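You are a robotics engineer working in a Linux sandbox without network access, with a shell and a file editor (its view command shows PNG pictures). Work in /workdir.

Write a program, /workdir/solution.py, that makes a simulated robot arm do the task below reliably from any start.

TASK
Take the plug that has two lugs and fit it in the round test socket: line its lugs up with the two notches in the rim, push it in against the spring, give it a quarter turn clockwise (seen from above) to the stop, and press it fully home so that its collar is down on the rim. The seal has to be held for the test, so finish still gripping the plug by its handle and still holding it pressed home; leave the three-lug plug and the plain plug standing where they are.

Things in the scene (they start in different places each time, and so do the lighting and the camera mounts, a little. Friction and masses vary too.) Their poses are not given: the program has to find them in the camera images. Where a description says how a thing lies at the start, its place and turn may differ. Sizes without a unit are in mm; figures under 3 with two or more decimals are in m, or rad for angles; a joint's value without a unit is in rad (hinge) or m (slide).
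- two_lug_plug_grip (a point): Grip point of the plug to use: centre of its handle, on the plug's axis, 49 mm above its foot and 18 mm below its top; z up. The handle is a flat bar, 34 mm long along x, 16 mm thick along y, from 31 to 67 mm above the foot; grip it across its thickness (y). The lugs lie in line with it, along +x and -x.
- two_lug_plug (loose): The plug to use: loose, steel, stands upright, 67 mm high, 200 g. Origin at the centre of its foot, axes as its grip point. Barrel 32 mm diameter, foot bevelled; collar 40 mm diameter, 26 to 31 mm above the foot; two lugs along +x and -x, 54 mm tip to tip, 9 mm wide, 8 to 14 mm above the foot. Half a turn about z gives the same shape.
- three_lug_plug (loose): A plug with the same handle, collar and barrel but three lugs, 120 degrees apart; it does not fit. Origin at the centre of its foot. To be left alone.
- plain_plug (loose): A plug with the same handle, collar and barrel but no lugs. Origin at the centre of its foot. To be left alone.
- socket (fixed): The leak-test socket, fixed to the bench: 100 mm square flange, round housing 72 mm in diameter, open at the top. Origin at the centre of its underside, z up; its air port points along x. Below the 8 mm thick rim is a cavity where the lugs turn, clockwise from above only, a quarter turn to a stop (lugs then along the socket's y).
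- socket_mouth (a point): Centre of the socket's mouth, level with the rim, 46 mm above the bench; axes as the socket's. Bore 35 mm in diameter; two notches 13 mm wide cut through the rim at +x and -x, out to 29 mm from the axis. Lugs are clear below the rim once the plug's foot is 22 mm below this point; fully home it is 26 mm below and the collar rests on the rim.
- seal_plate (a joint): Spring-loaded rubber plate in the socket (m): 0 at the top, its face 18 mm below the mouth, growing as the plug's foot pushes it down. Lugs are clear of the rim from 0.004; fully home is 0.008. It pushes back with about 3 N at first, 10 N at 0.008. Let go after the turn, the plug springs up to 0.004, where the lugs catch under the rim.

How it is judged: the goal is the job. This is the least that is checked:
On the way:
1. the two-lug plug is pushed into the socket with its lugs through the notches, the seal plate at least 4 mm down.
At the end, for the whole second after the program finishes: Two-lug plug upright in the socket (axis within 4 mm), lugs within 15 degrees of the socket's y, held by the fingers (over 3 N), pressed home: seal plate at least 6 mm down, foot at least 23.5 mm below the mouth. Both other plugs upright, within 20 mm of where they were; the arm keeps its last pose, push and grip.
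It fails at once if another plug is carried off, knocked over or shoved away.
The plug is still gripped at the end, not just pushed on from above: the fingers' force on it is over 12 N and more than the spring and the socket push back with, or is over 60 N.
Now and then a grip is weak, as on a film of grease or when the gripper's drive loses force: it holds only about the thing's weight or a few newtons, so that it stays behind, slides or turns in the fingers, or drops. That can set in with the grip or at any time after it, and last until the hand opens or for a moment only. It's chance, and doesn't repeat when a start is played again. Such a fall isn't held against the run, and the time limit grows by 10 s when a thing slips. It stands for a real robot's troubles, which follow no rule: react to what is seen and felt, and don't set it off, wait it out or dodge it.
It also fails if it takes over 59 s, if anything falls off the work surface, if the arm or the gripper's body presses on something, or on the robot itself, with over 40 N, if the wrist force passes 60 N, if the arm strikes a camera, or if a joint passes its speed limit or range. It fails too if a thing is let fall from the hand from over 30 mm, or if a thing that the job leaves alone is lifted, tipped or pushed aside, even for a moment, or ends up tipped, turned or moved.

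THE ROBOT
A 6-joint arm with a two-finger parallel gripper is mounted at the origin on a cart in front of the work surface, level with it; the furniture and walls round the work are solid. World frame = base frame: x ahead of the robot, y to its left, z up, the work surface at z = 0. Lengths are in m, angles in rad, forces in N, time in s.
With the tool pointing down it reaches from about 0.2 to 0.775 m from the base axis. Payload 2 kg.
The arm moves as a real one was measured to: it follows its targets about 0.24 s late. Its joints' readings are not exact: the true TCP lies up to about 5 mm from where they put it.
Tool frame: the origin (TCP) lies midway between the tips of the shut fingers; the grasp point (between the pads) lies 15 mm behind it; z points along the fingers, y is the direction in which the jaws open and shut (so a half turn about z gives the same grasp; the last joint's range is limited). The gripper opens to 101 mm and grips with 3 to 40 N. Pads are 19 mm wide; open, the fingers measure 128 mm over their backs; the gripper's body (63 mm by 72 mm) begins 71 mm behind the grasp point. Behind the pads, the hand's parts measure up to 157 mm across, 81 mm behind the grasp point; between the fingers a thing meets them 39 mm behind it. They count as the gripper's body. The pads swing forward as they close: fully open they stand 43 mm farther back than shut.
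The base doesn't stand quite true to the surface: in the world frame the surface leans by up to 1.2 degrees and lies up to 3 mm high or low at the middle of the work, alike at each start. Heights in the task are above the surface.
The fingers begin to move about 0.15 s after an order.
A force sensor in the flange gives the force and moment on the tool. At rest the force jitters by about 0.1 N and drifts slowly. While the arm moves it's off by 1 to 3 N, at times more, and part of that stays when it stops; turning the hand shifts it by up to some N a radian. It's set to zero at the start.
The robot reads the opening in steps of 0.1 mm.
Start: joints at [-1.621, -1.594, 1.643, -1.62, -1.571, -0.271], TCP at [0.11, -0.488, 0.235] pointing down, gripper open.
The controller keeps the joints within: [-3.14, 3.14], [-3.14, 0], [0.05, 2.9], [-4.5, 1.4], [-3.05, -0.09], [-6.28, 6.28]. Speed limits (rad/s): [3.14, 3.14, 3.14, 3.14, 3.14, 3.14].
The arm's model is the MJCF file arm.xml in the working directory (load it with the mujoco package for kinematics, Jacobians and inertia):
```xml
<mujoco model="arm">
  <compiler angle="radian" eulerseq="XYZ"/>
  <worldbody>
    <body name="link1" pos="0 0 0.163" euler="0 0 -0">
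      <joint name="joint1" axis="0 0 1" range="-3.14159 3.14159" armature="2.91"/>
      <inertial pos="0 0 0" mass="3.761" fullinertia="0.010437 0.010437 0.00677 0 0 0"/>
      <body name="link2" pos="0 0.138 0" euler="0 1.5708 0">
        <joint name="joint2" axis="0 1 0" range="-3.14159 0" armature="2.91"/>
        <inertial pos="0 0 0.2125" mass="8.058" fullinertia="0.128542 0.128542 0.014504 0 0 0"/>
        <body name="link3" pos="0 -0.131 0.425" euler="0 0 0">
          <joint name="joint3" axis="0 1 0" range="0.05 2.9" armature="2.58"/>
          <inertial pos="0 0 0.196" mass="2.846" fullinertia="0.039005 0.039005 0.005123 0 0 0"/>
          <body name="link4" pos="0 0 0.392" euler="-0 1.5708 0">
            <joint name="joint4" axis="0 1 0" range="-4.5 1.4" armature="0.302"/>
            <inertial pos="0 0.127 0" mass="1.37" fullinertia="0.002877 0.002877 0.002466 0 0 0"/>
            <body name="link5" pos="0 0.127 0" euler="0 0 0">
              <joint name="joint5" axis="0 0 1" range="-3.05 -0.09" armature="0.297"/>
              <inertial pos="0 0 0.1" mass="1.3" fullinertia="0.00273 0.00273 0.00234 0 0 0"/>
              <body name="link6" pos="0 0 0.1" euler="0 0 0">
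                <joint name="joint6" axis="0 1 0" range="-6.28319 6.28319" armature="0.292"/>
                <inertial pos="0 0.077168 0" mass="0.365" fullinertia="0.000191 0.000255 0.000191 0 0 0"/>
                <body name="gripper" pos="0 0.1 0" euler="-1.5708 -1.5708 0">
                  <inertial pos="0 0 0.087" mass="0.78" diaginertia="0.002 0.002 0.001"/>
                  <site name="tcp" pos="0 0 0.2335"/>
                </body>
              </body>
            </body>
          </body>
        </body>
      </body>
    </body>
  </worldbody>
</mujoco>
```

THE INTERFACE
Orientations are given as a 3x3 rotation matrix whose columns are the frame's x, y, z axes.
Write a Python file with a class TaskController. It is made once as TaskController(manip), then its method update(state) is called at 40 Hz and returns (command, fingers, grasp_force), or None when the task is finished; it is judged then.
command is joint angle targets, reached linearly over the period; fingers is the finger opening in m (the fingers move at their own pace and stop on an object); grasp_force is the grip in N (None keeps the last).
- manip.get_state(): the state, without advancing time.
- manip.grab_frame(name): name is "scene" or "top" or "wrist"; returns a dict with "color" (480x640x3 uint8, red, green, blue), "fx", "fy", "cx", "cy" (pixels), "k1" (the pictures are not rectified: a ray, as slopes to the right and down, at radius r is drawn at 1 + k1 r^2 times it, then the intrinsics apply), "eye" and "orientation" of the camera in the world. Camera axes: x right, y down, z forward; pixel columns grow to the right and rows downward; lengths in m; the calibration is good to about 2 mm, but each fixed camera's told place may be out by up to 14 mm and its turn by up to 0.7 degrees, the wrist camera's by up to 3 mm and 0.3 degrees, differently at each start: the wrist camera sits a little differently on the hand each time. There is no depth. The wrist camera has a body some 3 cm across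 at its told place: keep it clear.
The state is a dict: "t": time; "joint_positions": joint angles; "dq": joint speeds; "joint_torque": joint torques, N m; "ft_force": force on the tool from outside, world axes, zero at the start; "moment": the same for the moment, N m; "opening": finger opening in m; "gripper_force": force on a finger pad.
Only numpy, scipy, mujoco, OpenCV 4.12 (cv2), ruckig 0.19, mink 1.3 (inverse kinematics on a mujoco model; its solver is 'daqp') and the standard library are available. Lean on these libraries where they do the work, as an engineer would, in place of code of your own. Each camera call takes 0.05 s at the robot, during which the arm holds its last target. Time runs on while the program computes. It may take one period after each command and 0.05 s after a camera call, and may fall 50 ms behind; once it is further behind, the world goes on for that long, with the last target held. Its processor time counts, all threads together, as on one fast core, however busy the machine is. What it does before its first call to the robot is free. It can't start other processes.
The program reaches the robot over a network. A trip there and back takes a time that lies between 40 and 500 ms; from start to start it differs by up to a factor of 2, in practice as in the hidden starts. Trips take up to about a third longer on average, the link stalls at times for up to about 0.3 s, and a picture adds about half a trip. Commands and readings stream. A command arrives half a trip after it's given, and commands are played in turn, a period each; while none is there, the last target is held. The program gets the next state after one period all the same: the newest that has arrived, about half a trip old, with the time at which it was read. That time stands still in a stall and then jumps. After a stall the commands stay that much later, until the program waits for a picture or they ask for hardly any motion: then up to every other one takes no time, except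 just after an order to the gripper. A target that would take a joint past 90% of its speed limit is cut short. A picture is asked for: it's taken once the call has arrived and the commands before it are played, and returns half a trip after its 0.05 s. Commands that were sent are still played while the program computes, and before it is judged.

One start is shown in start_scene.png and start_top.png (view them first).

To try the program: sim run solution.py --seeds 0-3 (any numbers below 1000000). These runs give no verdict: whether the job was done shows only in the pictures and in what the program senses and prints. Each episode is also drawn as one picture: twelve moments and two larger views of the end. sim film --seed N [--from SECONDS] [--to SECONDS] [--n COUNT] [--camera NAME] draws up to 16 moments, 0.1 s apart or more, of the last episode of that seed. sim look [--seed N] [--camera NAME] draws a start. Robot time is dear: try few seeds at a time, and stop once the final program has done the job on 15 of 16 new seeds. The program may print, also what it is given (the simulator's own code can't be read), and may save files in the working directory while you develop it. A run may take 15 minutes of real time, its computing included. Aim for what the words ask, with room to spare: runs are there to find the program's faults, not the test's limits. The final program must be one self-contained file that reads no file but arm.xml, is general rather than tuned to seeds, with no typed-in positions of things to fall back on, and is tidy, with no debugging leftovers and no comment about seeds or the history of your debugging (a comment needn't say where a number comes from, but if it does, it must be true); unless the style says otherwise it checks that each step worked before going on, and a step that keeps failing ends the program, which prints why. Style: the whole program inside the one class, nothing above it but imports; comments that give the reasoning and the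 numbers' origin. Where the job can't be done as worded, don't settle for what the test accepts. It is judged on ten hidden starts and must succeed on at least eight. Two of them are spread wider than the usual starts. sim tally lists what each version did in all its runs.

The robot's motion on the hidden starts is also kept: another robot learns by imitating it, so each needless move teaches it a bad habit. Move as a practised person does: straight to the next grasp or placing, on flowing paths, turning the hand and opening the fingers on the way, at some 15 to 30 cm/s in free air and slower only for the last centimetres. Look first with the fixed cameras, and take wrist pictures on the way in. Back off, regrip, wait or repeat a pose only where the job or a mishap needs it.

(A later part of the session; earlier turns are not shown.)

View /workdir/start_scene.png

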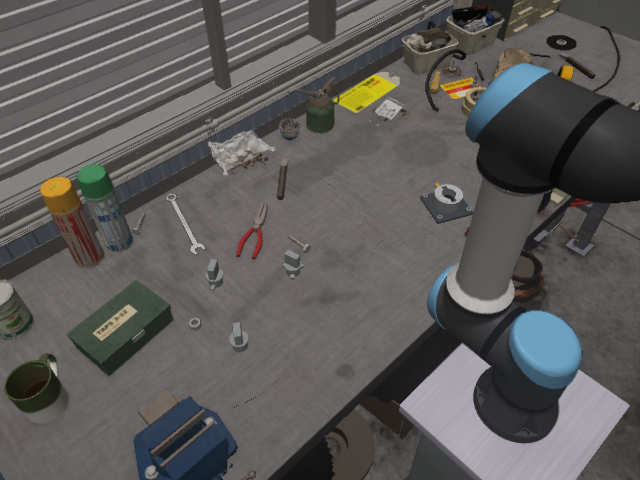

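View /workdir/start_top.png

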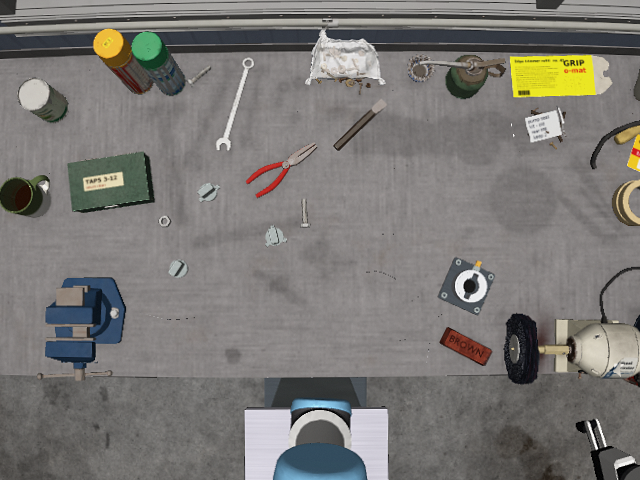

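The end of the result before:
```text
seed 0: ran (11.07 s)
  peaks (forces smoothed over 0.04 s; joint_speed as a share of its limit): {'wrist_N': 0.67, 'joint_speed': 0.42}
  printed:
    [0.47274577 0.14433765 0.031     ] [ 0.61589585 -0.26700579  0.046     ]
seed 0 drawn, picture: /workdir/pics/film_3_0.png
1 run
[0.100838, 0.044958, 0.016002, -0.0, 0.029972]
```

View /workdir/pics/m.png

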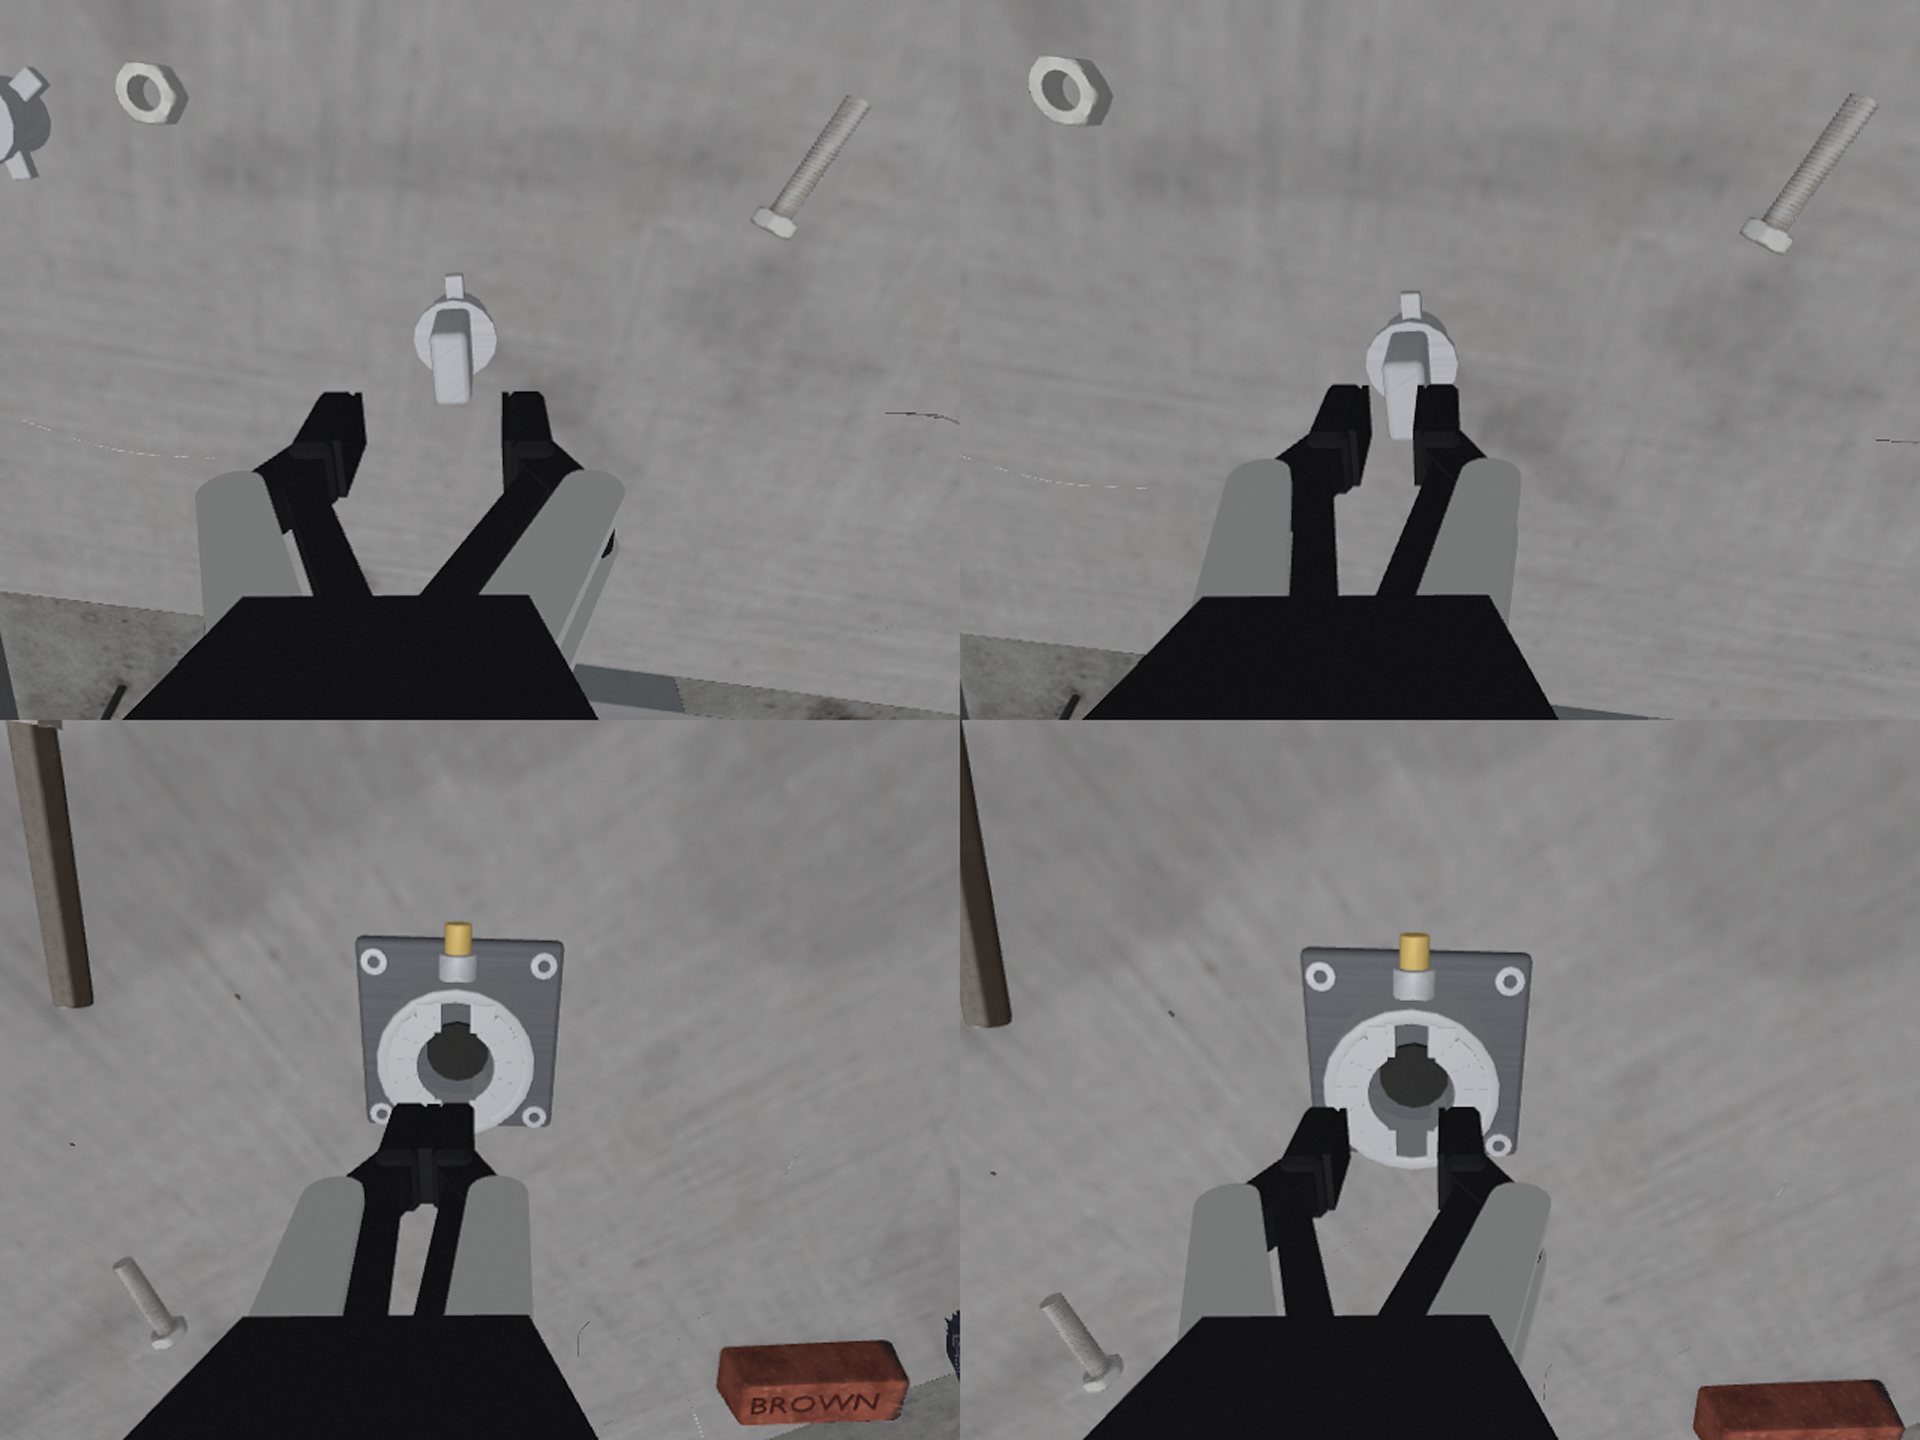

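```bash
cd /workdir; python -c "
import cv2,numpy as np,pickle,mujoco
np.set_printoptions(precision=4,suppress=True,linewidth=200)
fr,log=pickle.load(open('data/p1.pkl','rb'))
I=[f['color'][...,::-1] for f in fr[1:]]
z=lambda a:cv2.resize(a,None,fx=5,fy=5,interpolation=cv2.INTER_CUBIC)
g=lambda a:(255*(a/255.)**.6).astype('uint8')
cv2.imwrite('pics/m.png',np.hstack([z(g(I[0][170:350,200:380])),z(I[3][130:310,210:390])]))
m=mujoco.MjModel.from_xml_path('arm.xml'); d=mujoco.MjData(m)
for st,x,op in log[::6]:
    d.qpos[:]=st['joint_positions']; mujoco.mj_kinematics(m,d)
    print(round(st['t'],2),x[:3],(d.site_xpos[0]-x[:3])*1000,st['ft_force'].round(2),st['moment'].round(3),round(st['opening'],4),round(st['gripper_force'],1))
"
```

View /workdir/pics/m.png

View /workdir/pics/film_3_0.png

```text
0.0 [ 0.1095 -0.4878  0.235 ] [-0.0021 -0.0036  0.0007] [0. 0. 0.] [-0.    -0.001  0.   ] 0.1008 0.0
0.27 [ 0.1102 -0.4867  0.2348] [-0.6538 -1.1505  0.2146] [-0.02 -0.11 -0.03] [-0.006  0.001  0.004] 0.1008 0.0
0.44 [ 0.1134 -0.4811  0.2337] [-3.8412 -6.7283  1.231 ] [-0.22 -0.13  0.04] [-0.007  0.004  0.004] 0.0977 0.0
0.58 [ 0.1207 -0.4683  0.2314] [-10.7923 -18.7803   3.4031] [-0.57 -0.07 -0.52] [-0.022  0.029 -0.001] 0.0847 0.0
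0.72 [ 0.1329 -0.4471  0.2276] [-21.3652 -37.1346   6.6671] [-0.73 -0.36 -0.37] [-0.035  0.035 -0.001] 0.0667 0.0
0.89 [ 0.1504 -0.4167  0.222 ] [-32.8959 -57.3582  10.4159] [-1.03 -0.84 -0.74] [-0.057  0.067 -0.002] 0.0451 0.0
1.03 [ 0.1728 -0.3777  0.2149] [-46.2572 -80.9443  14.8111] [-1.02 -0.02  0.65] [-0.067  0.072  0.001] 0.045 0.0
1.18 [ 0.1997 -0.3309  0.2064] [ -58.6154 -103.1409   19.0351] [-1.45 -0.66 -0.02] [-0.056  0.095  0.   ] 0.045 0.0
1.33 [ 0.2301 -0.278   0.1968] [ -69.2647 -122.837    22.86  ] [-3.55 -0.25 -0.32] [-0.067  0.112  0.001] 0.045 0.0
1.49 [ 0.2629 -0.2209  0.1864] [ -75.8741 -136.1155   25.4774] [-2.9   0.13  0.14] [-0.059  0.136  0.003] 0.045 0.0
1.64 [ 0.2968 -0.1619  0.1757] [ -80.6771 -146.6281   27.3729] [-3.64 -0.47  1.68] [-0.048  0.155  0.012] 0.045 0.0
1.79 [ 0.3305 -0.1032  0.165 ] [ -82.2824 -151.7131   28.0261] [-6.45 -0.35 -0.77] [-0.052  0.2    0.024] 0.045 0.0
1.93 [ 0.3626 -0.0473  0.1549] [ -82.7291 -154.3081   28.1089] [-5.37 -1.05  0.5 ] [-0.044  0.228  0.026] 0.045 0.0
2.09 [0.392  0.0038 0.1456] [ -76.6869 -144.8741   26.0647] [-7.45 -1.61 -0.41] [-0.052  0.254  0.043] 0.045 0.0
2.24 [0.4174 0.0481 0.1375] [ -69.9721 -133.1072   23.9776] [-7.95 -3.26  0.21] [-0.065  0.274  0.045] 0.045 0.0
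2.39 [0.4383 0.0843 0.1309] [ -60.9341 -116.2893   21.2003] [-9.57 -4.11 -0.77] [-0.091  0.294  0.065] 0.045 0.0
2.54 [0.454  0.1116 0.1259] [-50.0448 -95.4739  17.7113] [-11.15  -4.35  -0.01] [-0.1    0.309  0.076] 0.045 0.0
2.69 [0.4645 0.13   0.1226] [-38.077  -72.4053  13.6434] [-10.64  -5.    -0.39] [-0.12   0.317  0.083] 0.045 0.0
2.84 [0.4703 0.1401 0.1208] [-26.0481 -49.3133   9.3942] [-10.44  -5.8   -0.21] [-0.144  0.328  0.082] 0.045 0.0
2.99 [0.4725 0.1439 0.1201] [-15.2252 -28.7081   5.4897] [-10.72  -6.78  -0.25] [-0.152  0.333  0.093] 0.045 0.0
3.14 [0.4727 0.1443 0.12  ] [ -7.104  -13.3678   2.5496] [-10.72  -6.87  -0.14] [-0.187  0.337  0.094] 0.045 0.0
3.29 [0.4727 0.1443 0.12  ] [-2.6534 -4.967   0.9257] [-10.84  -6.65  -0.17] [-0.198  0.351  0.101] 0.045 0.0
3.42 [0.4727 0.1443 0.12  ] [-0.9719 -1.7904  0.3382] [-11.13  -7.05  -0.12] [-0.219  0.363  0.098] 0.045 0.0
3.59 [0.4727 0.1443 0.12  ] [-0.2614 -0.4681  0.0792] [-11.32  -6.58  -0.16] [-0.23   0.381  0.107] 0.045 0.0
3.74 [0.4727 0.1443 0.12  ] [-0.0733 -0.1331  0.0377] [-11.35  -7.04  -0.26] [-0.232  0.378  0.107] 0.045 0.0
4.1 [0.4727 0.1443 0.1169] [-0.0022 -0.0059  3.1061] [-11.29  -7.06  -0.25] [-0.236  0.38   0.105] 0.045 0.0
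4.24 [0.4727 0.1443 0.107 ] [ 0.0258  0.0004 12.829 ] [-11.12  -7.04   0.01] [-0.242  0.366  0.095] 0.0389 0.0
4.4 [0.4727 0.1443 0.0958] [ 0.0963  0.0036 21.1804] [-11.39  -6.77  -0.01] [-0.241  0.369  0.1  ] 0.0188 0.0
4.54 [0.4727 0.1443 0.0903] [ 0.1242  0.0122 19.5954] [-10.57  -6.39   0.28] [-0.228  0.362  0.098] 0.016 0.0
4.7 [0.4727 0.1443 0.09  ] [0.0646 0.0012 9.9727] [-10.94  -6.89   0.34] [-0.225  0.363  0.095] 0.016 0.0
4.85 [0.4727 0.1443 0.09  ] [ 0.03   -0.0092  3.6746] [-10.68  -7.2   -0.24] [-0.23   0.366  0.097] 0.016 0.0
4.98 [0.4727 0.1443 0.09  ] [-0.0257 -0.0007  1.289 ] [-10.72  -6.69  -0.16] [-0.237  0.376  0.103] 0.016 0.0
5.15 [0.4727 0.1443 0.09  ] [-0.0119 -0.0004  0.3314] [-11.14  -6.86  -0.04] [-0.231  0.369  0.101] 0.016 0.0
5.47 [0.4728 0.1441 0.09  ] [-0.0701  0.2007  0.0056] [-11.01  -6.91   0.2 ] [-0.236  0.362  0.088] 0.016 0.0
5.62 [0.4745 0.1394 0.0904] [-1.7095  4.9128 -0.3508] [-11.02  -6.86   0.38] [-0.232  0.373  0.103] 0.016 0.0
5.78 [0.4797 0.1243 0.0915] [-6.8287 19.5939 -1.4326] [-10.94  -6.73   0.32] [-0.203  0.374  0.09 ] 0.0036 0.0
5.92 [0.4895 0.0962 0.0935] [-15.2589  43.8214  -3.2023] [-10.58  -6.2    0.35] [-0.162  0.39   0.104] -0.0 0.0
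6.08 [0.5037 0.0555 0.0965] [-25.1187  72.6008  -5.2738] [-11.07  -4.9   -0.16] [-0.117  0.406  0.098] -0.0 0.0
6.22 [0.5213 0.0048 0.1002] [-34.3357 100.2214  -7.2588] [-11.79  -6.29  -0.11] [-0.108  0.411  0.095] -0.0 0.0
6.38 [ 0.541  -0.0517  0.1043] [-41.1769 121.8266  -8.7962] [-10.17  -4.86  -0.55] [-0.095  0.38   0.095] -0.0 0.0
6.52 [ 0.5609 -0.109   0.1085] [-45.5607 136.6862  -9.7457] [-11.67  -5.23  -0.97] [-0.097  0.366  0.083] -0.0 0.0
6.67 [ 0.5794 -0.1622  0.1124] [-44.1034 134.6395  -9.3939] [-9.72 -3.98  0.25] [-0.107  0.348  0.084] -0.0 0.0
6.83 [ 0.5949 -0.2066  0.1156] [-39.9768 123.6129  -8.3972] [-8.06 -3.56  0.04] [-0.117  0.295  0.062] -0.0 0.0
6.97 [ 0.6062 -0.239   0.118 ] [-32.8148 102.425   -6.7576] [-8.53 -2.56  0.55] [-0.125  0.281  0.063] -0.0 0.0
7.12 [ 0.6129 -0.2584  0.1194] [-23.7195  74.5012  -4.7979] [-8.59 -1.94  1.15] [-0.141  0.246  0.035] -0.0 0.0
7.28 [ 0.6156 -0.2661  0.1199] [-14.2722  45.0548  -2.8596] [-7.53 -2.53 -0.71] [-0.161  0.221  0.044] -0.0 0.0
7.41 [ 0.6159 -0.267   0.12  ] [-7.2946 23.1236 -1.488 ] [-7.61 -1.39  0.05] [-0.145  0.221  0.036] -0.0 0.0
7.58 [ 0.6159 -0.267   0.12  ] [-2.402   7.5979 -0.479 ] [-6.84 -1.16 -0.65] [-0.104  0.224  0.038] -0.0 0.0
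7.72 [ 0.6159 -0.267   0.12  ] [-0.8213  2.5387 -0.2127] [-6.85 -0.88 -0.43] [-0.063  0.22   0.037] -0.0 0.0
7.88 [ 0.6159 -0.267   0.12  ] [-0.2267  0.6985 -0.062 ] [-6.82 -0.72 -0.24] [-0.052  0.234  0.044] -0.0 0.0
8.03 [ 0.6159 -0.267   0.12  ] [-0.0704  0.2093 -0.0094] [-6.92 -1.05 -0.15] [-0.036  0.235  0.035] -0.0 0.0
8.39 [ 0.6159 -0.267   0.1169] [-0.0004  0.0063  3.1077] [-7.01 -1.03 -0.03] [-0.034  0.231  0.038] -0.0 0.0
8.54 [ 0.6159 -0.267   0.107 ] [ 0.0211 -0.0087 12.7344] [-6.81 -0.8   0.12] [-0.028  0.238  0.04 ] 0.0061 0.0
8.69 [ 0.6159 -0.267   0.0958] [ 0.0799 -0.0498 20.9121] [-7.28 -1.3   0.45] [-0.049  0.243  0.044] 0.0251 0.0
8.84 [ 0.6159 -0.267   0.0903] [ 0.0896 -0.0615 18.5941] [-7.29 -1.18  0.17] [-0.039  0.235  0.029] 0.03 0.0
8.99 [ 0.6159 -0.267   0.09  ] [ 0.0299 -0.0294  9.5044] [-7.24 -1.84  0.68] [-0.044  0.233  0.045] 0.03 0.0
9.14 [ 0.6159 -0.267   0.09  ] [-0.0096  0.0031  3.4   ] [-6.93 -1.27  0.18] [-0.047  0.241  0.04 ] 0.03 0.0
9.29 [ 0.6159 -0.267   0.09  ] [-0.0234  0.0127  1.037 ] [-6.82 -1.46  0.25] [-0.051  0.229  0.037] 0.03 0.0
9.43 [ 0.6159 -0.267   0.09  ] [-0.0018  0.0073  0.3585] [-7.02 -1.31  0.4 ] [-0.047  0.237  0.034] 0.03 0.0
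```

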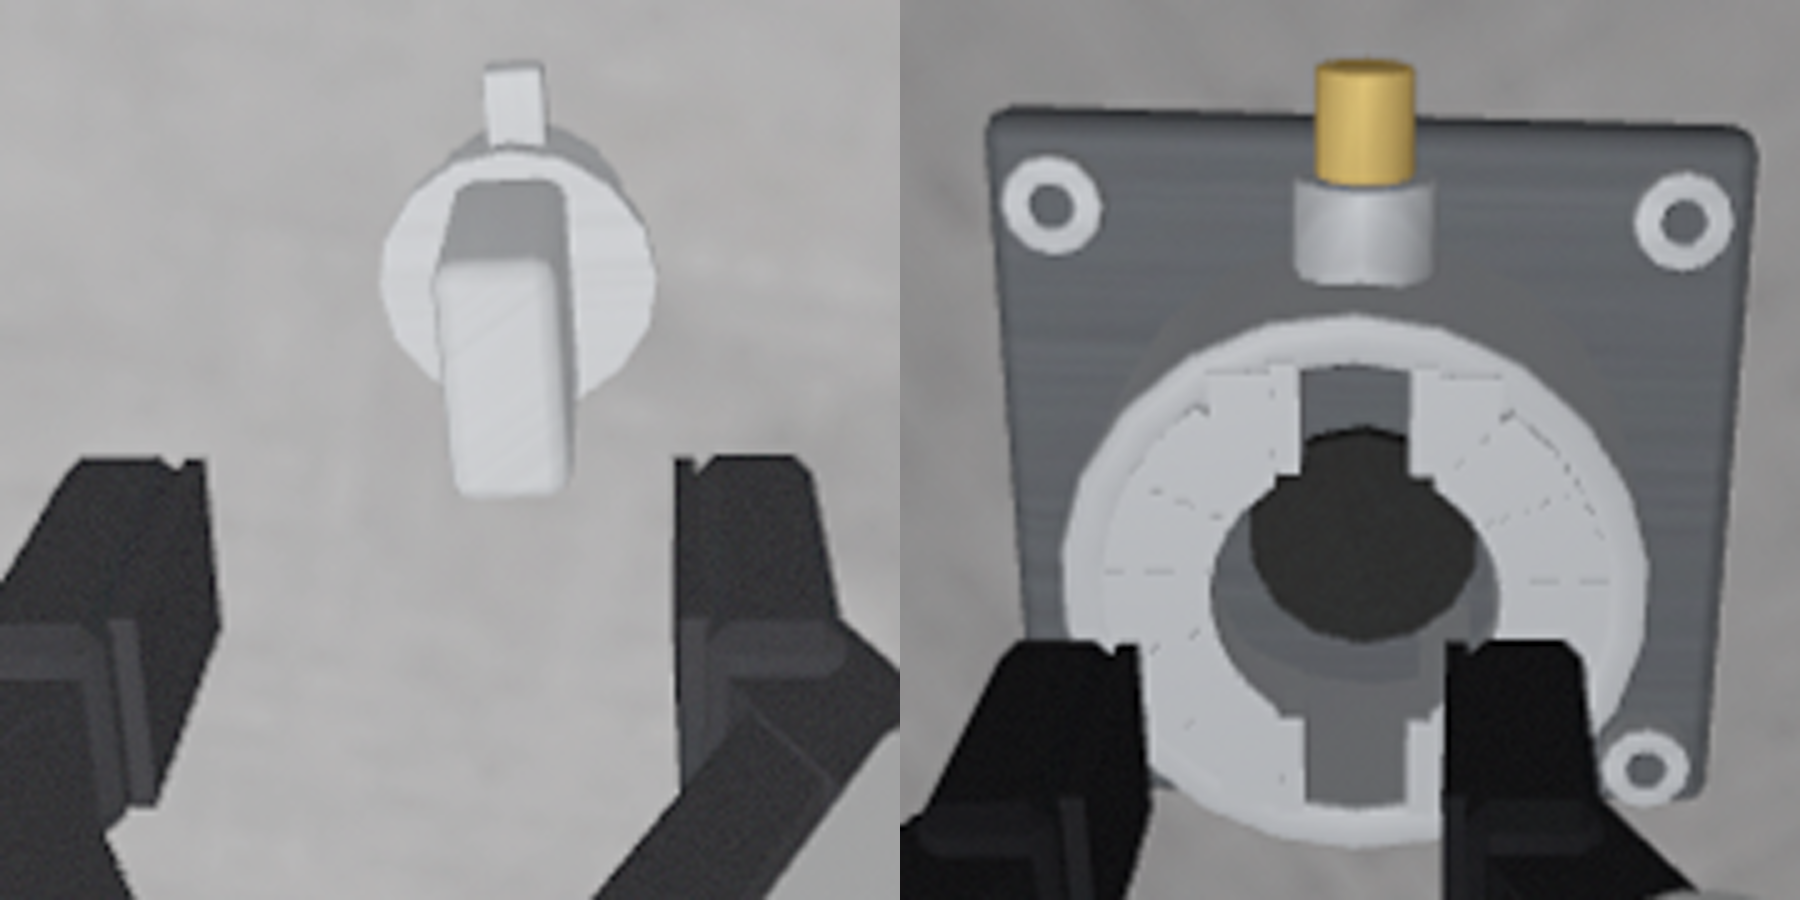

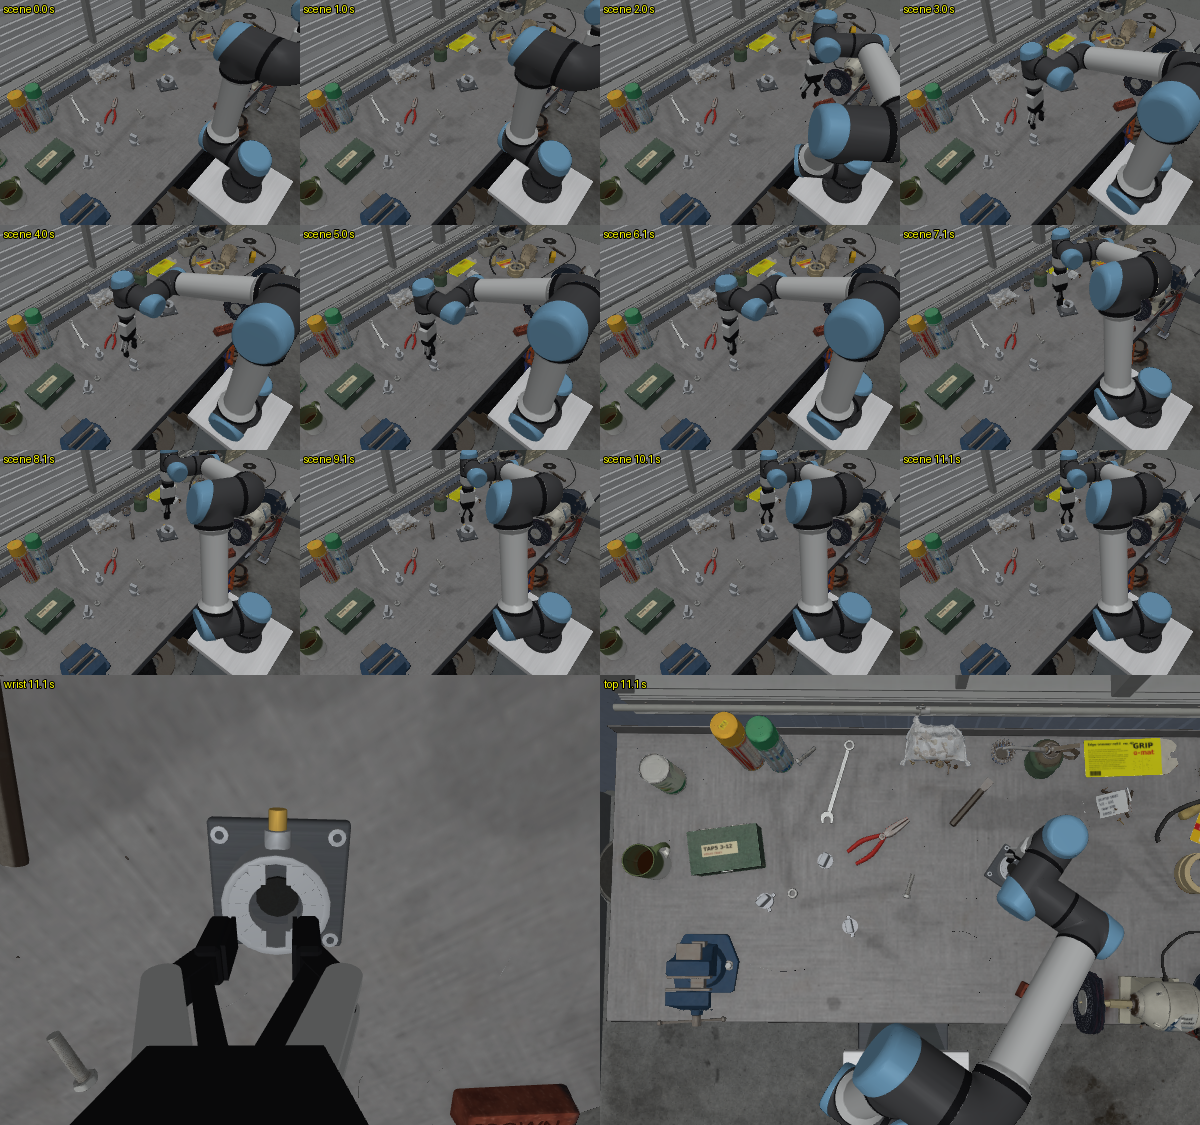

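```bash
cd /workdir; cat > vis.py <<'E'
import itertools

import cv2
import mujoco
import numpy as np
from scipy.spatial.transform import Rotation


class V:
    LUGS = {"two": (0, 180), "plain": (), "three": (0, 120, 240), "three turned": (60, 180, 300)}

    @staticmethod
    def pose(p=(0, 0, 0), turn=(0, 0, 0)):
        """4x4 pose from a position and a rotation vector."""
        T = np.eye(4)
        T[:3, :3] = cv2.Rodrigues(np.array(turn, float))[0]
        T[:3, 3] = p
        return T

    @staticmethod
    def line(*corners):
        """Edge samples (point in m, tangent), 1.5 mm apart, on a polyline given in mm."""
        rows = []
        for a, b in itertools.pairwise(np.array(corners, float)):
            length = np.linalg.norm(b - a)
            n = max(round(length / 1.5), 1)
            rows += [np.r_[(a + (b - a) * (i + 0.5) / n) / 1000, (b - a) / length] for i in range(n)]
        return np.array(rows)

    @staticmethod
    def arc(radius, z, centre=(0, 0), span=(0, 360)):
        """Edge samples on a level arc given in mm and degrees."""
        n = round(np.radians(span[1] - span[0]) * radius / 1.5)
        a = np.radians(span[0] + (span[1] - span[0]) * (np.arange(n) + 0.5) / n)
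        c, s = np.cos(a), np.sin(a)
        return np.c_[(np.c_[radius * c, radius * s, 0 * a] + (*centre, z)) / 1000, -s, c, 0 * a]

    @staticmethod
    def solid(geoms):
        model = mujoco.MjModel.from_xml_string(f"<mujoco><worldbody>{geoms}</worldbody></mujoco>")
        data = mujoco.MjData(model)
        mujoco.mj_forward(model, data)
        return model, data

    def build_shapes(self):
        x, y = 16.5, 7.5
        corners = [(x, y), (-x, y), (-x, -y), (x, -y), (x, y)]
        body = np.vstack([self.arc(20, 31), self.line(*[(a, b, 66.5) for a, b in corners]),
                          self.line(*[(17 * np.sign(a), 8 * np.sign(b), 31) for a, b in corners])]
                         + [self.line((a, b, 33), (a, b, 64)) for a, b in corners[:4]])
        solid = self.solid('<geom type="cylinder" size=".0158 .013" pos="0 0 .013"/>'
                           '<geom type="cylinder" size=".0199 .0024" pos="0 0 .0285"/>'
                           '<geom type="box" size=".0164 .0074 .0177" pos="0 0 .0487"/>')
        lug = self.line((17, 4.5, 14), (27, 4.5, 14), (27, -4.5, 14), (17, -4.5, 14))
        self.lugs = {}
        for angle in range(0, 360, 60):
            R = self.pose(turn=(0, 0, np.radians(angle)))[:3, :3]
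            self.lugs[angle] = (lug.reshape(-1, 3) @ R.T).reshape(-1, 6), solid
        self.any_plug = body, solid
        self.plug = np.vstack([body, self.lugs[0][0], self.lugs[180][0]]), solid
        edges = [self.arc(36, 44), self.arc(17.5, 46, span=(35, 145)), self.arc(17.5, 46, span=(215, 325))]
        for a, b in itertools.product((1, -1), repeat=2):
            edges += [self.line((17 * a, 6.5 * b, 46), (28 * a, 6.5 * b, 46)),
                      self.arc(6.5, 14, (39 * a, 39 * b)),
                      self.line((50 * a, 10 * b, 8), (50 * a, 46 * b, 8)), self.line((0, 50 * b, 8), (46 * a, 50 * b, 8))]
        self.socket = np.vstack(edges), self.solid('<geom type="cylinder" size=".0358 .0218" pos="0 0 .022"/>')

    @staticmethod
    def project(frame, points):
        local = (points - frame["eye"]) @ frame["orientation"]
        slope = local[:, :2] / local[:, 2:]
        slope = slope * (1 + frame["k1"] * (slope ** 2).sum(1, keepdims=True))
        return slope * (frame["fx"], frame["fy"]) + (frame["cx"], frame["cy"])

    @staticmethod
    def back_project(frame, pixel, z):
        drawn = (np.array(pixel) - (frame["cx"], frame["cy"])) / (frame["fx"], frame["fy"])
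        slope = drawn
        for _ in range(5):
            slope = drawn / (1 + frame["k1"] * slope @ slope)
        ray = frame["orientation"] @ np.r_[slope, 1]
        return frame["eye"] + ray * (z - frame["eye"][2]) / ray[2]

    @staticmethod
    def in_sight(eye, points, solid, T):
        rays = (points - eye) @ T[:3, :3]
        reach = np.linalg.norm(rays, axis=1)
        geom, hit = np.zeros(len(rays), np.int32), np.zeros(len(rays))
        mujoco.mj_multiRay(m=solid[0], d=solid[1], pnt=(eye - T[:3, 3]) @ T[:3, :3], vec=(rays / reach[:, None]).ravel(),
                           geomgroup=None, flg_static=1, bodyexclude=-1, geomid=geom, dist=hit, normal=None, nray=len(rays), cutoff=10.0)
        return (hit < 0) | (hit > reach)

    def outline(self, frame, shape, T, screens=()):
        edges, solid = shape
        points = edges[:, :3] @ T[:3, :3].T + T[:3, 3]
        seen = np.all([self.in_sight(frame["eye"], points, *s) for s in [(solid, T), *screens]], axis=0)
        points = points[seen]
        pixels = self.project(frame, points)
        along = self.project(frame, points + 0.0015 * edges[seen, 3:] @ T[:3, :3].T) - pixels
        length = np.linalg.norm(along, axis=1) + 1e-9
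        return points, pixels, np.c_[-along[:, 1], along[:, 0]] / length[:, None], length

    @staticmethod
    def edge_field(frame, zoom, blur, floor):
        image = cv2.resize(frame["color"], None, fx=zoom, fy=zoom,
                           interpolation=cv2.INTER_LINEAR if zoom > 1 else cv2.INTER_AREA)
        image = cv2.GaussianBlur(image.astype(np.float32), (0, 0), blur)
        gx, gy = (cv2.Scharr(image, -1, *d, scale=1 / 32) for d in ((1, 0), (0, 1)))
        xx, yy, xy = (cv2.transform(g, np.full((1, 3), 1 / 3)) for g in (gx * gx, gy * gy, gx * gy))
        strength = xx + yy + floor ** 2
        return cv2.merge([(xx - yy) / strength, 2 * xy / strength]), zoom

    def agreement(self, field, outline, reach=0):
        image, zoom = field
        _, pixels, normals, length = outline
        r = round(reach * zoom)
        total = np.zeros((2 * r + 1, 2 * r + 1), np.float32)
        cells = np.round((pixels + 0.5) * zoom - 0.5).astype(int) - r
        inside = np.all((cells >= 0) & (cells + 2 * r < image.shape[1::-1]), axis=1)
        nx, ny = normals[inside].T
        wanted = (np.c_[nx * nx - ny * ny, 2 * nx * ny] * length[inside, None]).astype(np.float32)
        windows = np.lib.stride_tricks.sliding_window_view(image, (2 * r + 1, 2 * r + 1), (0, 1))
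        total = np.einsum("ncij,nc->ij", windows[cells[inside, 1], cells[inside, 0]], wanted)
        return total / max(length.sum(), 1e-9)

    def search(self, frame, field, shape, guesses, reach, screens=()):
        best = (-1, None)
        for T in guesses:
            scores = self.agreement(field, self.outline(frame, shape, T, screens), reach)
            _, score, _, cell = cv2.minMaxLoc(scores)
            if score > best[0]:
                best = score, T, (np.array(cell) - len(scores) // 2) / field[1]
        score, T, shift = best
        middle = T[:3, :3] @ shape[0][:, :3].mean(0) + T[:3, 3]
        moved = self.back_project(frame, self.project(frame, middle[None])[0] + shift, middle[2])
        return score, self.pose(moved - middle) @ T

    def turned(self, T, degrees):
        return [T @ self.pose(turn=(0, 0, np.radians(a))) for a in degrees]

    def find_rings(self, frame, field, radius, z, count):
        r = radius * frame["fx"] / (frame["eye"][2] - z)
        y, x = np.mgrid[-int(r) - 2:int(r) + 3, -int(r) - 2:int(r) + 3]
        ring, angle = np.exp(-(np.hypot(x, y) - r) ** 2), 2 * np.arctan2(y, x)
        score = sum(cv2.filter2D(part, -1, ring * wave(angle) / ring.sum())
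                    for part, wave in zip(cv2.split(field[0]), (np.cos, np.sin)))
        rows, columns = np.nonzero(score == cv2.dilate(score, np.ones((21, 21))))
        found = []
        for i in np.argsort(-score[rows, columns]):
            p = self.back_project(frame, (columns[i], rows[i]), z)
            if p[0] > 0.2 and np.hypot(p[0], p[1]) < 0.8:
                found.append(self.pose((p[0], p[1], 0)))
                if len(found) == count:
                    break
        return found

    def lug_votes(self, frame, field, T, screens=()):
        votes = {}
        for angle, lug in self.lugs.items():
            outline = self.outline(frame, lug, T, screens)
            votes[angle] = (self.agreement(field, outline, 1 / field[1]).max() - 0.45) * len(outline[0])
        votes = {kind: sum(votes[a] for a in angles) for kind, angles in self.LUGS.items()}
        return np.array([votes["two"], max(votes["three"], votes["three turned"]), votes["plain"]])

    def survey(self, frame):
        coarse, fine = self.edge_field(frame, 1, 0.5, 3.0), self.edge_field(frame, 2, 0.6, 2.0)
        sockets = [self.search(frame, coarse, self.socket, self.turned(T, range(-90, 90, 6)), 2)
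                   for T in self.find_rings(frame, coarse, 0.036, 0.046, 3)]
        _, socket = max(sockets, key=lambda found: found[0])
        ss, socket = self.search(frame, fine, self.socket, self.turned(socket, [a + b for a in (0, 90) for b in range(-4, 5, 2)]), 1.5)
        plugs = [self.search(frame, fine, self.any_plug, self.turned(T, range(-90, 90, 10)), 2.5)+(i,)
                 for i,T in enumerate(self.find_rings(frame, coarse, 0.020, 0.031, 12))]
        plugs.sort(key=lambda found: -found[0])
        plugs = [self.search(frame, fine, self.any_plug, self.turned(T, range(-6, 7, 3)), 1)+(i,) for _, T,i in plugs[:5]]
        return ss, socket, plugs, [self.lug_votes(frame, fine, p[1]) for p in plugs], sockets
E
cat > t_top.py <<'E'
from vis import *
import pickle,time,sys
cv2.setNumThreads(1)
np.set_printoptions(precision=2,suppress=True,linewidth=200)
print(mujoco.__version__,sys.version)
v=V(); v.build_shapes()
f=pickle.load(open('data/s_100470566.pkl','rb'))['top']
tiles=[]
for s in range(40):
    f['color']=cv2.imread(f'looks/top_{s}.png')[...,::-1].copy()
    t=time.process_time(); ss,S,P,votes,SS=v.survey(f); t=time.process_time()-t
    perms=sorted([(sum(votes[i][k] for k,i in enumerate(p)),p) for p in itertools.permutations(range(3))],reverse=True)
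    marg=perms[0][0]-[a for a,p in perms if p[0]!=perms[0][1][0]][0]
    print(s,'%.2f %.2f'%(t,ss),np.array([x[0] for x in SS]),np.array([p[0] for p in P]),[p[2] for p in P],*[votes[i][:2].round() for i in perms[0][1]],'%.1f'%marg)
    for i in perms[0][1]:
        T=P[i][1]; c=v.project(f,T[None,:3,3]+[0,0,.03])[0].round().astype(int)-18
        im=cv2.resize(f['color'][c[1]:c[1]+36,c[0]:c[0]+36,::-1],None,fx=4,fy=4,interpolation=cv2.INTER_CUBIC)
        for u in v.outline(f,v.any_plug,T)[1][::2]: cv2.circle(im,tuple(((u-c+.5)*4-.5).round().astype(int).tolist()),0,(0,0,255))
        tiles.append(im)
cv2.imwrite('pics/m.png',np.vstack([np.hstack(tiles[i:i+12]) for i in range(0,120,12)]))
E
python t_top.py
```

View /workdir/pics/m.png

```text
3.10.0 3.13.15 (main, Aug  5 2026, 12:25:43) [GCC 15.3.0]
0 0.25 0.92 [0.87 0.26 0.21] [0.67 0.63 0.61 0.51 0.49] [0, 2, 1, 9, 4] [ -1. -14.] [-3. -3.] [-16. -22.] 12.9
1 0.21 0.89 [0.89 0.25 0.19] [0.71 0.69 0.58 0.52 0.51] [1, 0, 9, 4, 2] [  4. -11.] [-10.   5.] [-16. -24.] 19.7
2 0.20 0.94 [0.85 0.29 0.23] [0.68 0.64 0.65 0.53 0.52] [0, 1, 2, 3, 5] [ 7. -9.] [-2. 10.] [-17. -21.] 23.7
3 0.20 0.95 [0.91 0.23 0.23] [0.68 0.66 0.58 0.52 0.51] [0, 2, 5, 1, 8] [ 4. -9.] [-4.  8.] [ -7. -14.] 11.3
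4 0.20 0.94 [0.91 0.27 0.2 ] [0.76 0.64 0.55 0.51 0.43] [0, 1, 8, 2, 4] [  8. -10.] [-15.   1.] [-13. -21.] 21.1
5 0.20 0.92 [0.81 0.27 0.23] [0.64 0.58 0.56 0.52 0.51] [0, 1, 2, 4, 9] [ 5. -9.] [-4.  7.] [-12. -22.] 16.5
6 0.20 0.93 [0.92 0.22 0.21] [0.7  0.65 0.64 0.49 0.47] [0, 2, 1, 3, 6] [ 4. -9.] [-11.  11.] [-15. -23.] 19.4
7 0.19 0.90 [0.88 0.3  0.24] [0.62 0.58 0.49 0.48 0.42] [4, 0, 1, 10, 6] [  1. -15.] [-26. -19.] [-14. -20.] 10.8
8 0.20 0.94 [0.87 0.26 0.24] [0.66 0.61 0.59 0.51 0.48] [1, 2, 0, 3, 11] [  6. -13.] [-5.  2.] [-18. -22.] 23.7
9 0.20 0.93 [0.92 0.24 0.21] [0.68 0.64 0.59 0.52 0.51] [2, 0, 3, 1, 5] [ 3. -7.] [-3. 14.] [-10. -21.] 13.1
10 0.20 0.91 [0.89 0.23 0.2 ] [0.68 0.63 0.58 0.53 0.52] [0, 1, 4, 3, 5] [  3. -13.] [-12.  -3.] [-12. -20.] 15.6
11 0.20 0.90 [0.84 0.28 0.22] [0.73 0.71 0.64 0.48 0.47] [0, 1, 2, 3, 6] [  8. -11.] [-5. 11.] [-16. -24.] 24.1
12 0.20 0.92 [0.91 0.24 0.17] [0.73 0.63 0.65 0.53 0.5 ] [0, 2, 1, 6, 3] [  7. -11.] [-7.  9.] [-19. -25.] 26.2
13 0.20 0.88 [0.88 0.22 0.23] [0.71 0.68 0.62 0.51 0.5 ] [0, 1, 4, 7, 2] [  7. -11.] [-6.  7.] [-12. -23.] 19.0
14 0.20 0.93 [0.9  0.27 0.2 ] [0.65 0.64 0.59 0.48 0.38] [1, 0, 2, 4, 7] [  6. -14.] [-9.  1.] [-14. -18.] 20.3
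15 0.20 0.91 [0.86 0.28 0.21] [0.77 0.65 0.61 0.47 0.5 ] [1, 0, 2, 11, 4] [ 10. -12.] [-10.   9.] [-13. -15.] 22.8
16 0.20 0.94 [0.89 0.23 0.23] [0.7  0.69 0.61 0.53 0.52] [1, 0, 2, 3, 7] [ 7. -9.] [-9.  2.] [-13. -20.] 20.1
17 0.20 0.88 [0.8  0.26 0.21] [0.66 0.58 0.6  0.51 0.49] [7, 0, 1, 2, 6] [ -0. -12.] [-5.  7.] [-15. -24.] 15.1
18 0.20 0.91 [0.92 0.22 0.2 ] [0.67 0.62 0.53 0.52 0.49] [0, 2, 1, 5, 4] [ 6. -8.] [-25. -18.] [-17. -24.] 13.0
19 0.20 0.93 [0.92 0.23 0.21] [0.72 0.67 0.57 0.52 0.51] [0, 1, 8, 2, 3] [ 7. -6.] [-8.  5.] [-16. -25.] 23.5
20 0.19 0.92 [0.87 0.2  0.18] [0.67 0.6  0.58 0.52 0.49] [0, 1, 2, 3, 8] [  8. -10.] [-7.  7.] [-15. -21.] 22.7
21 0.19 0.92 [0.93 0.26 0.19] [0.62 0.57 0.53 0.51 0.5 ] [5, 2, 10, 0, 4] [ -2. -15.] [-7.  4.] [-14. -23.] 11.6
22 0.19 0.91 [0.82 0.26 0.26] [0.71 0.62 0.6  0.52 0.49] [0, 1, 2, 3, 8] [  6. -11.] [-5.  7.] [-11. -17.] 16.1
23 0.19 0.93 [0.93 0.29 0.2 ] [0.72 0.71 0.69 0.53 0.48] [2, 8, 0, 1, 5] [ 5. -9.] [-5.  9.] [-16. -25.] 21.6
24 0.19 0.94 [0.9  0.25 0.27] [0.77 0.68 0.59 0.53 0.51] [0, 1, 2, 3, 5] [ 9. -8.] [-3. 11.] [-14. -21.] 22.8
25 0.20 0.93 [0.87 0.3  0.19] [0.66 0.57 0.59 0.5  0.49] [0, 7, 1, 3, 2] [  3. -14.] [-10.   3.] [-16. -24.] 19.2
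26 0.19 0.93 [0.87 0.26 0.26] [0.64 0.62 0.59 0.51 0.51] [0, 1, 3, 2, 7] [  5. -11.] [-4.  4.] [-17. -23.] 21.9
27 0.19 0.92 [0.85 0.22 0.17] [0.67 0.67 0.57 0.54 0.53] [1, 0, 3, 2, 4] [ 7. -4.] [-6.  5.] [-15. -22.] 22.1
28 0.20 0.94 [0.89 0.23 0.23] [0.72 0.67 0.64 0.52 0.51] [0, 1, 3, 6, 2] [ 9. -9.] [-6. 10.] [-15. -20.] 24.5
29 0.19 0.92 [0.92 0.24 0.2 ] [0.73 0.67 0.61 0.52 0.49] [0, 1, 3, 2, 10] [  7. -11.] [-2. 12.] [-13. -22.] 19.9
30 0.19 0.93 [0.87 0.24 0.23] [0.71 0.67 0.59 0.52 0.5 ] [0, 1, 3, 6, 2] [ 7. -5.] [-7.  7.] [-12. -17.] 18.8
31 0.20 0.91 [0.79 0.25 0.24] [0.65 0.66 0.53 0.52 0.47] [0, 1, 4, 5, 6] [  7. -12.] [-25. -20.] [-15. -23.] 14.0
32 0.19 0.92 [0.91 0.28 0.19] [0.69 0.66 0.59 0.51 0.5 ] [2, 0, 9, 1, 3] [ 5. -9.] [-5.  4.] [-13. -19.] 18.0
33 0.19 0.93 [0.93 0.23 0.21] [0.63 0.59 0.57 0.53 0.39] [1, 0, 10, 2, 3] [  5. -10.] [-0. 10.] [-11. -21.] 16.1
34 0.20 0.93 [0.91 0.26 0.17] [0.65 0.62 0.64 0.51 0.51] [1, 7, 0, 2, 5] [  9. -12.] [-8.  6.] [ -5. -12.] 13.5
35 0.20 0.90 [0.91 0.27 0.26] [0.71 0.61 0.57 0.52 0.5 ] [1, 0, 3, 2, 9] [ 1. -9.] [-3.  1.] [-15. -21.] 12.9
36 0.21 0.91 [0.88 0.32 0.23] [0.7  0.64 0.57 0.49 0.47] [0, 1, 10, 3, 6] [  5. -11.] [-3.  8.] [-14. -23.] 19.2
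37 0.20 0.94 [0.93 0.27 0.24] [0.57 0.56 0.53 0.52 0.5 ] [1, 3, 0, 2, 5] [-10. -18.] [-8.  1.] [-14. -20.] 4.2
38 0.20 0.89 [0.82 0.24 0.19] [0.62 0.6  0.61 0.46 0.48] [1, 2, 0, 8, 3] [ -1. -13.] [-8.  2.] [-16. -23.] 14.5
39 0.20 0.93 [0.9  0.28 0.2 ] [0.72 0.63 0.61 0.53 0.5 ] [0, 1, 2, 3, 5] [  4. -13.] [-11.   7.] [-16. -22.] 20.5
```

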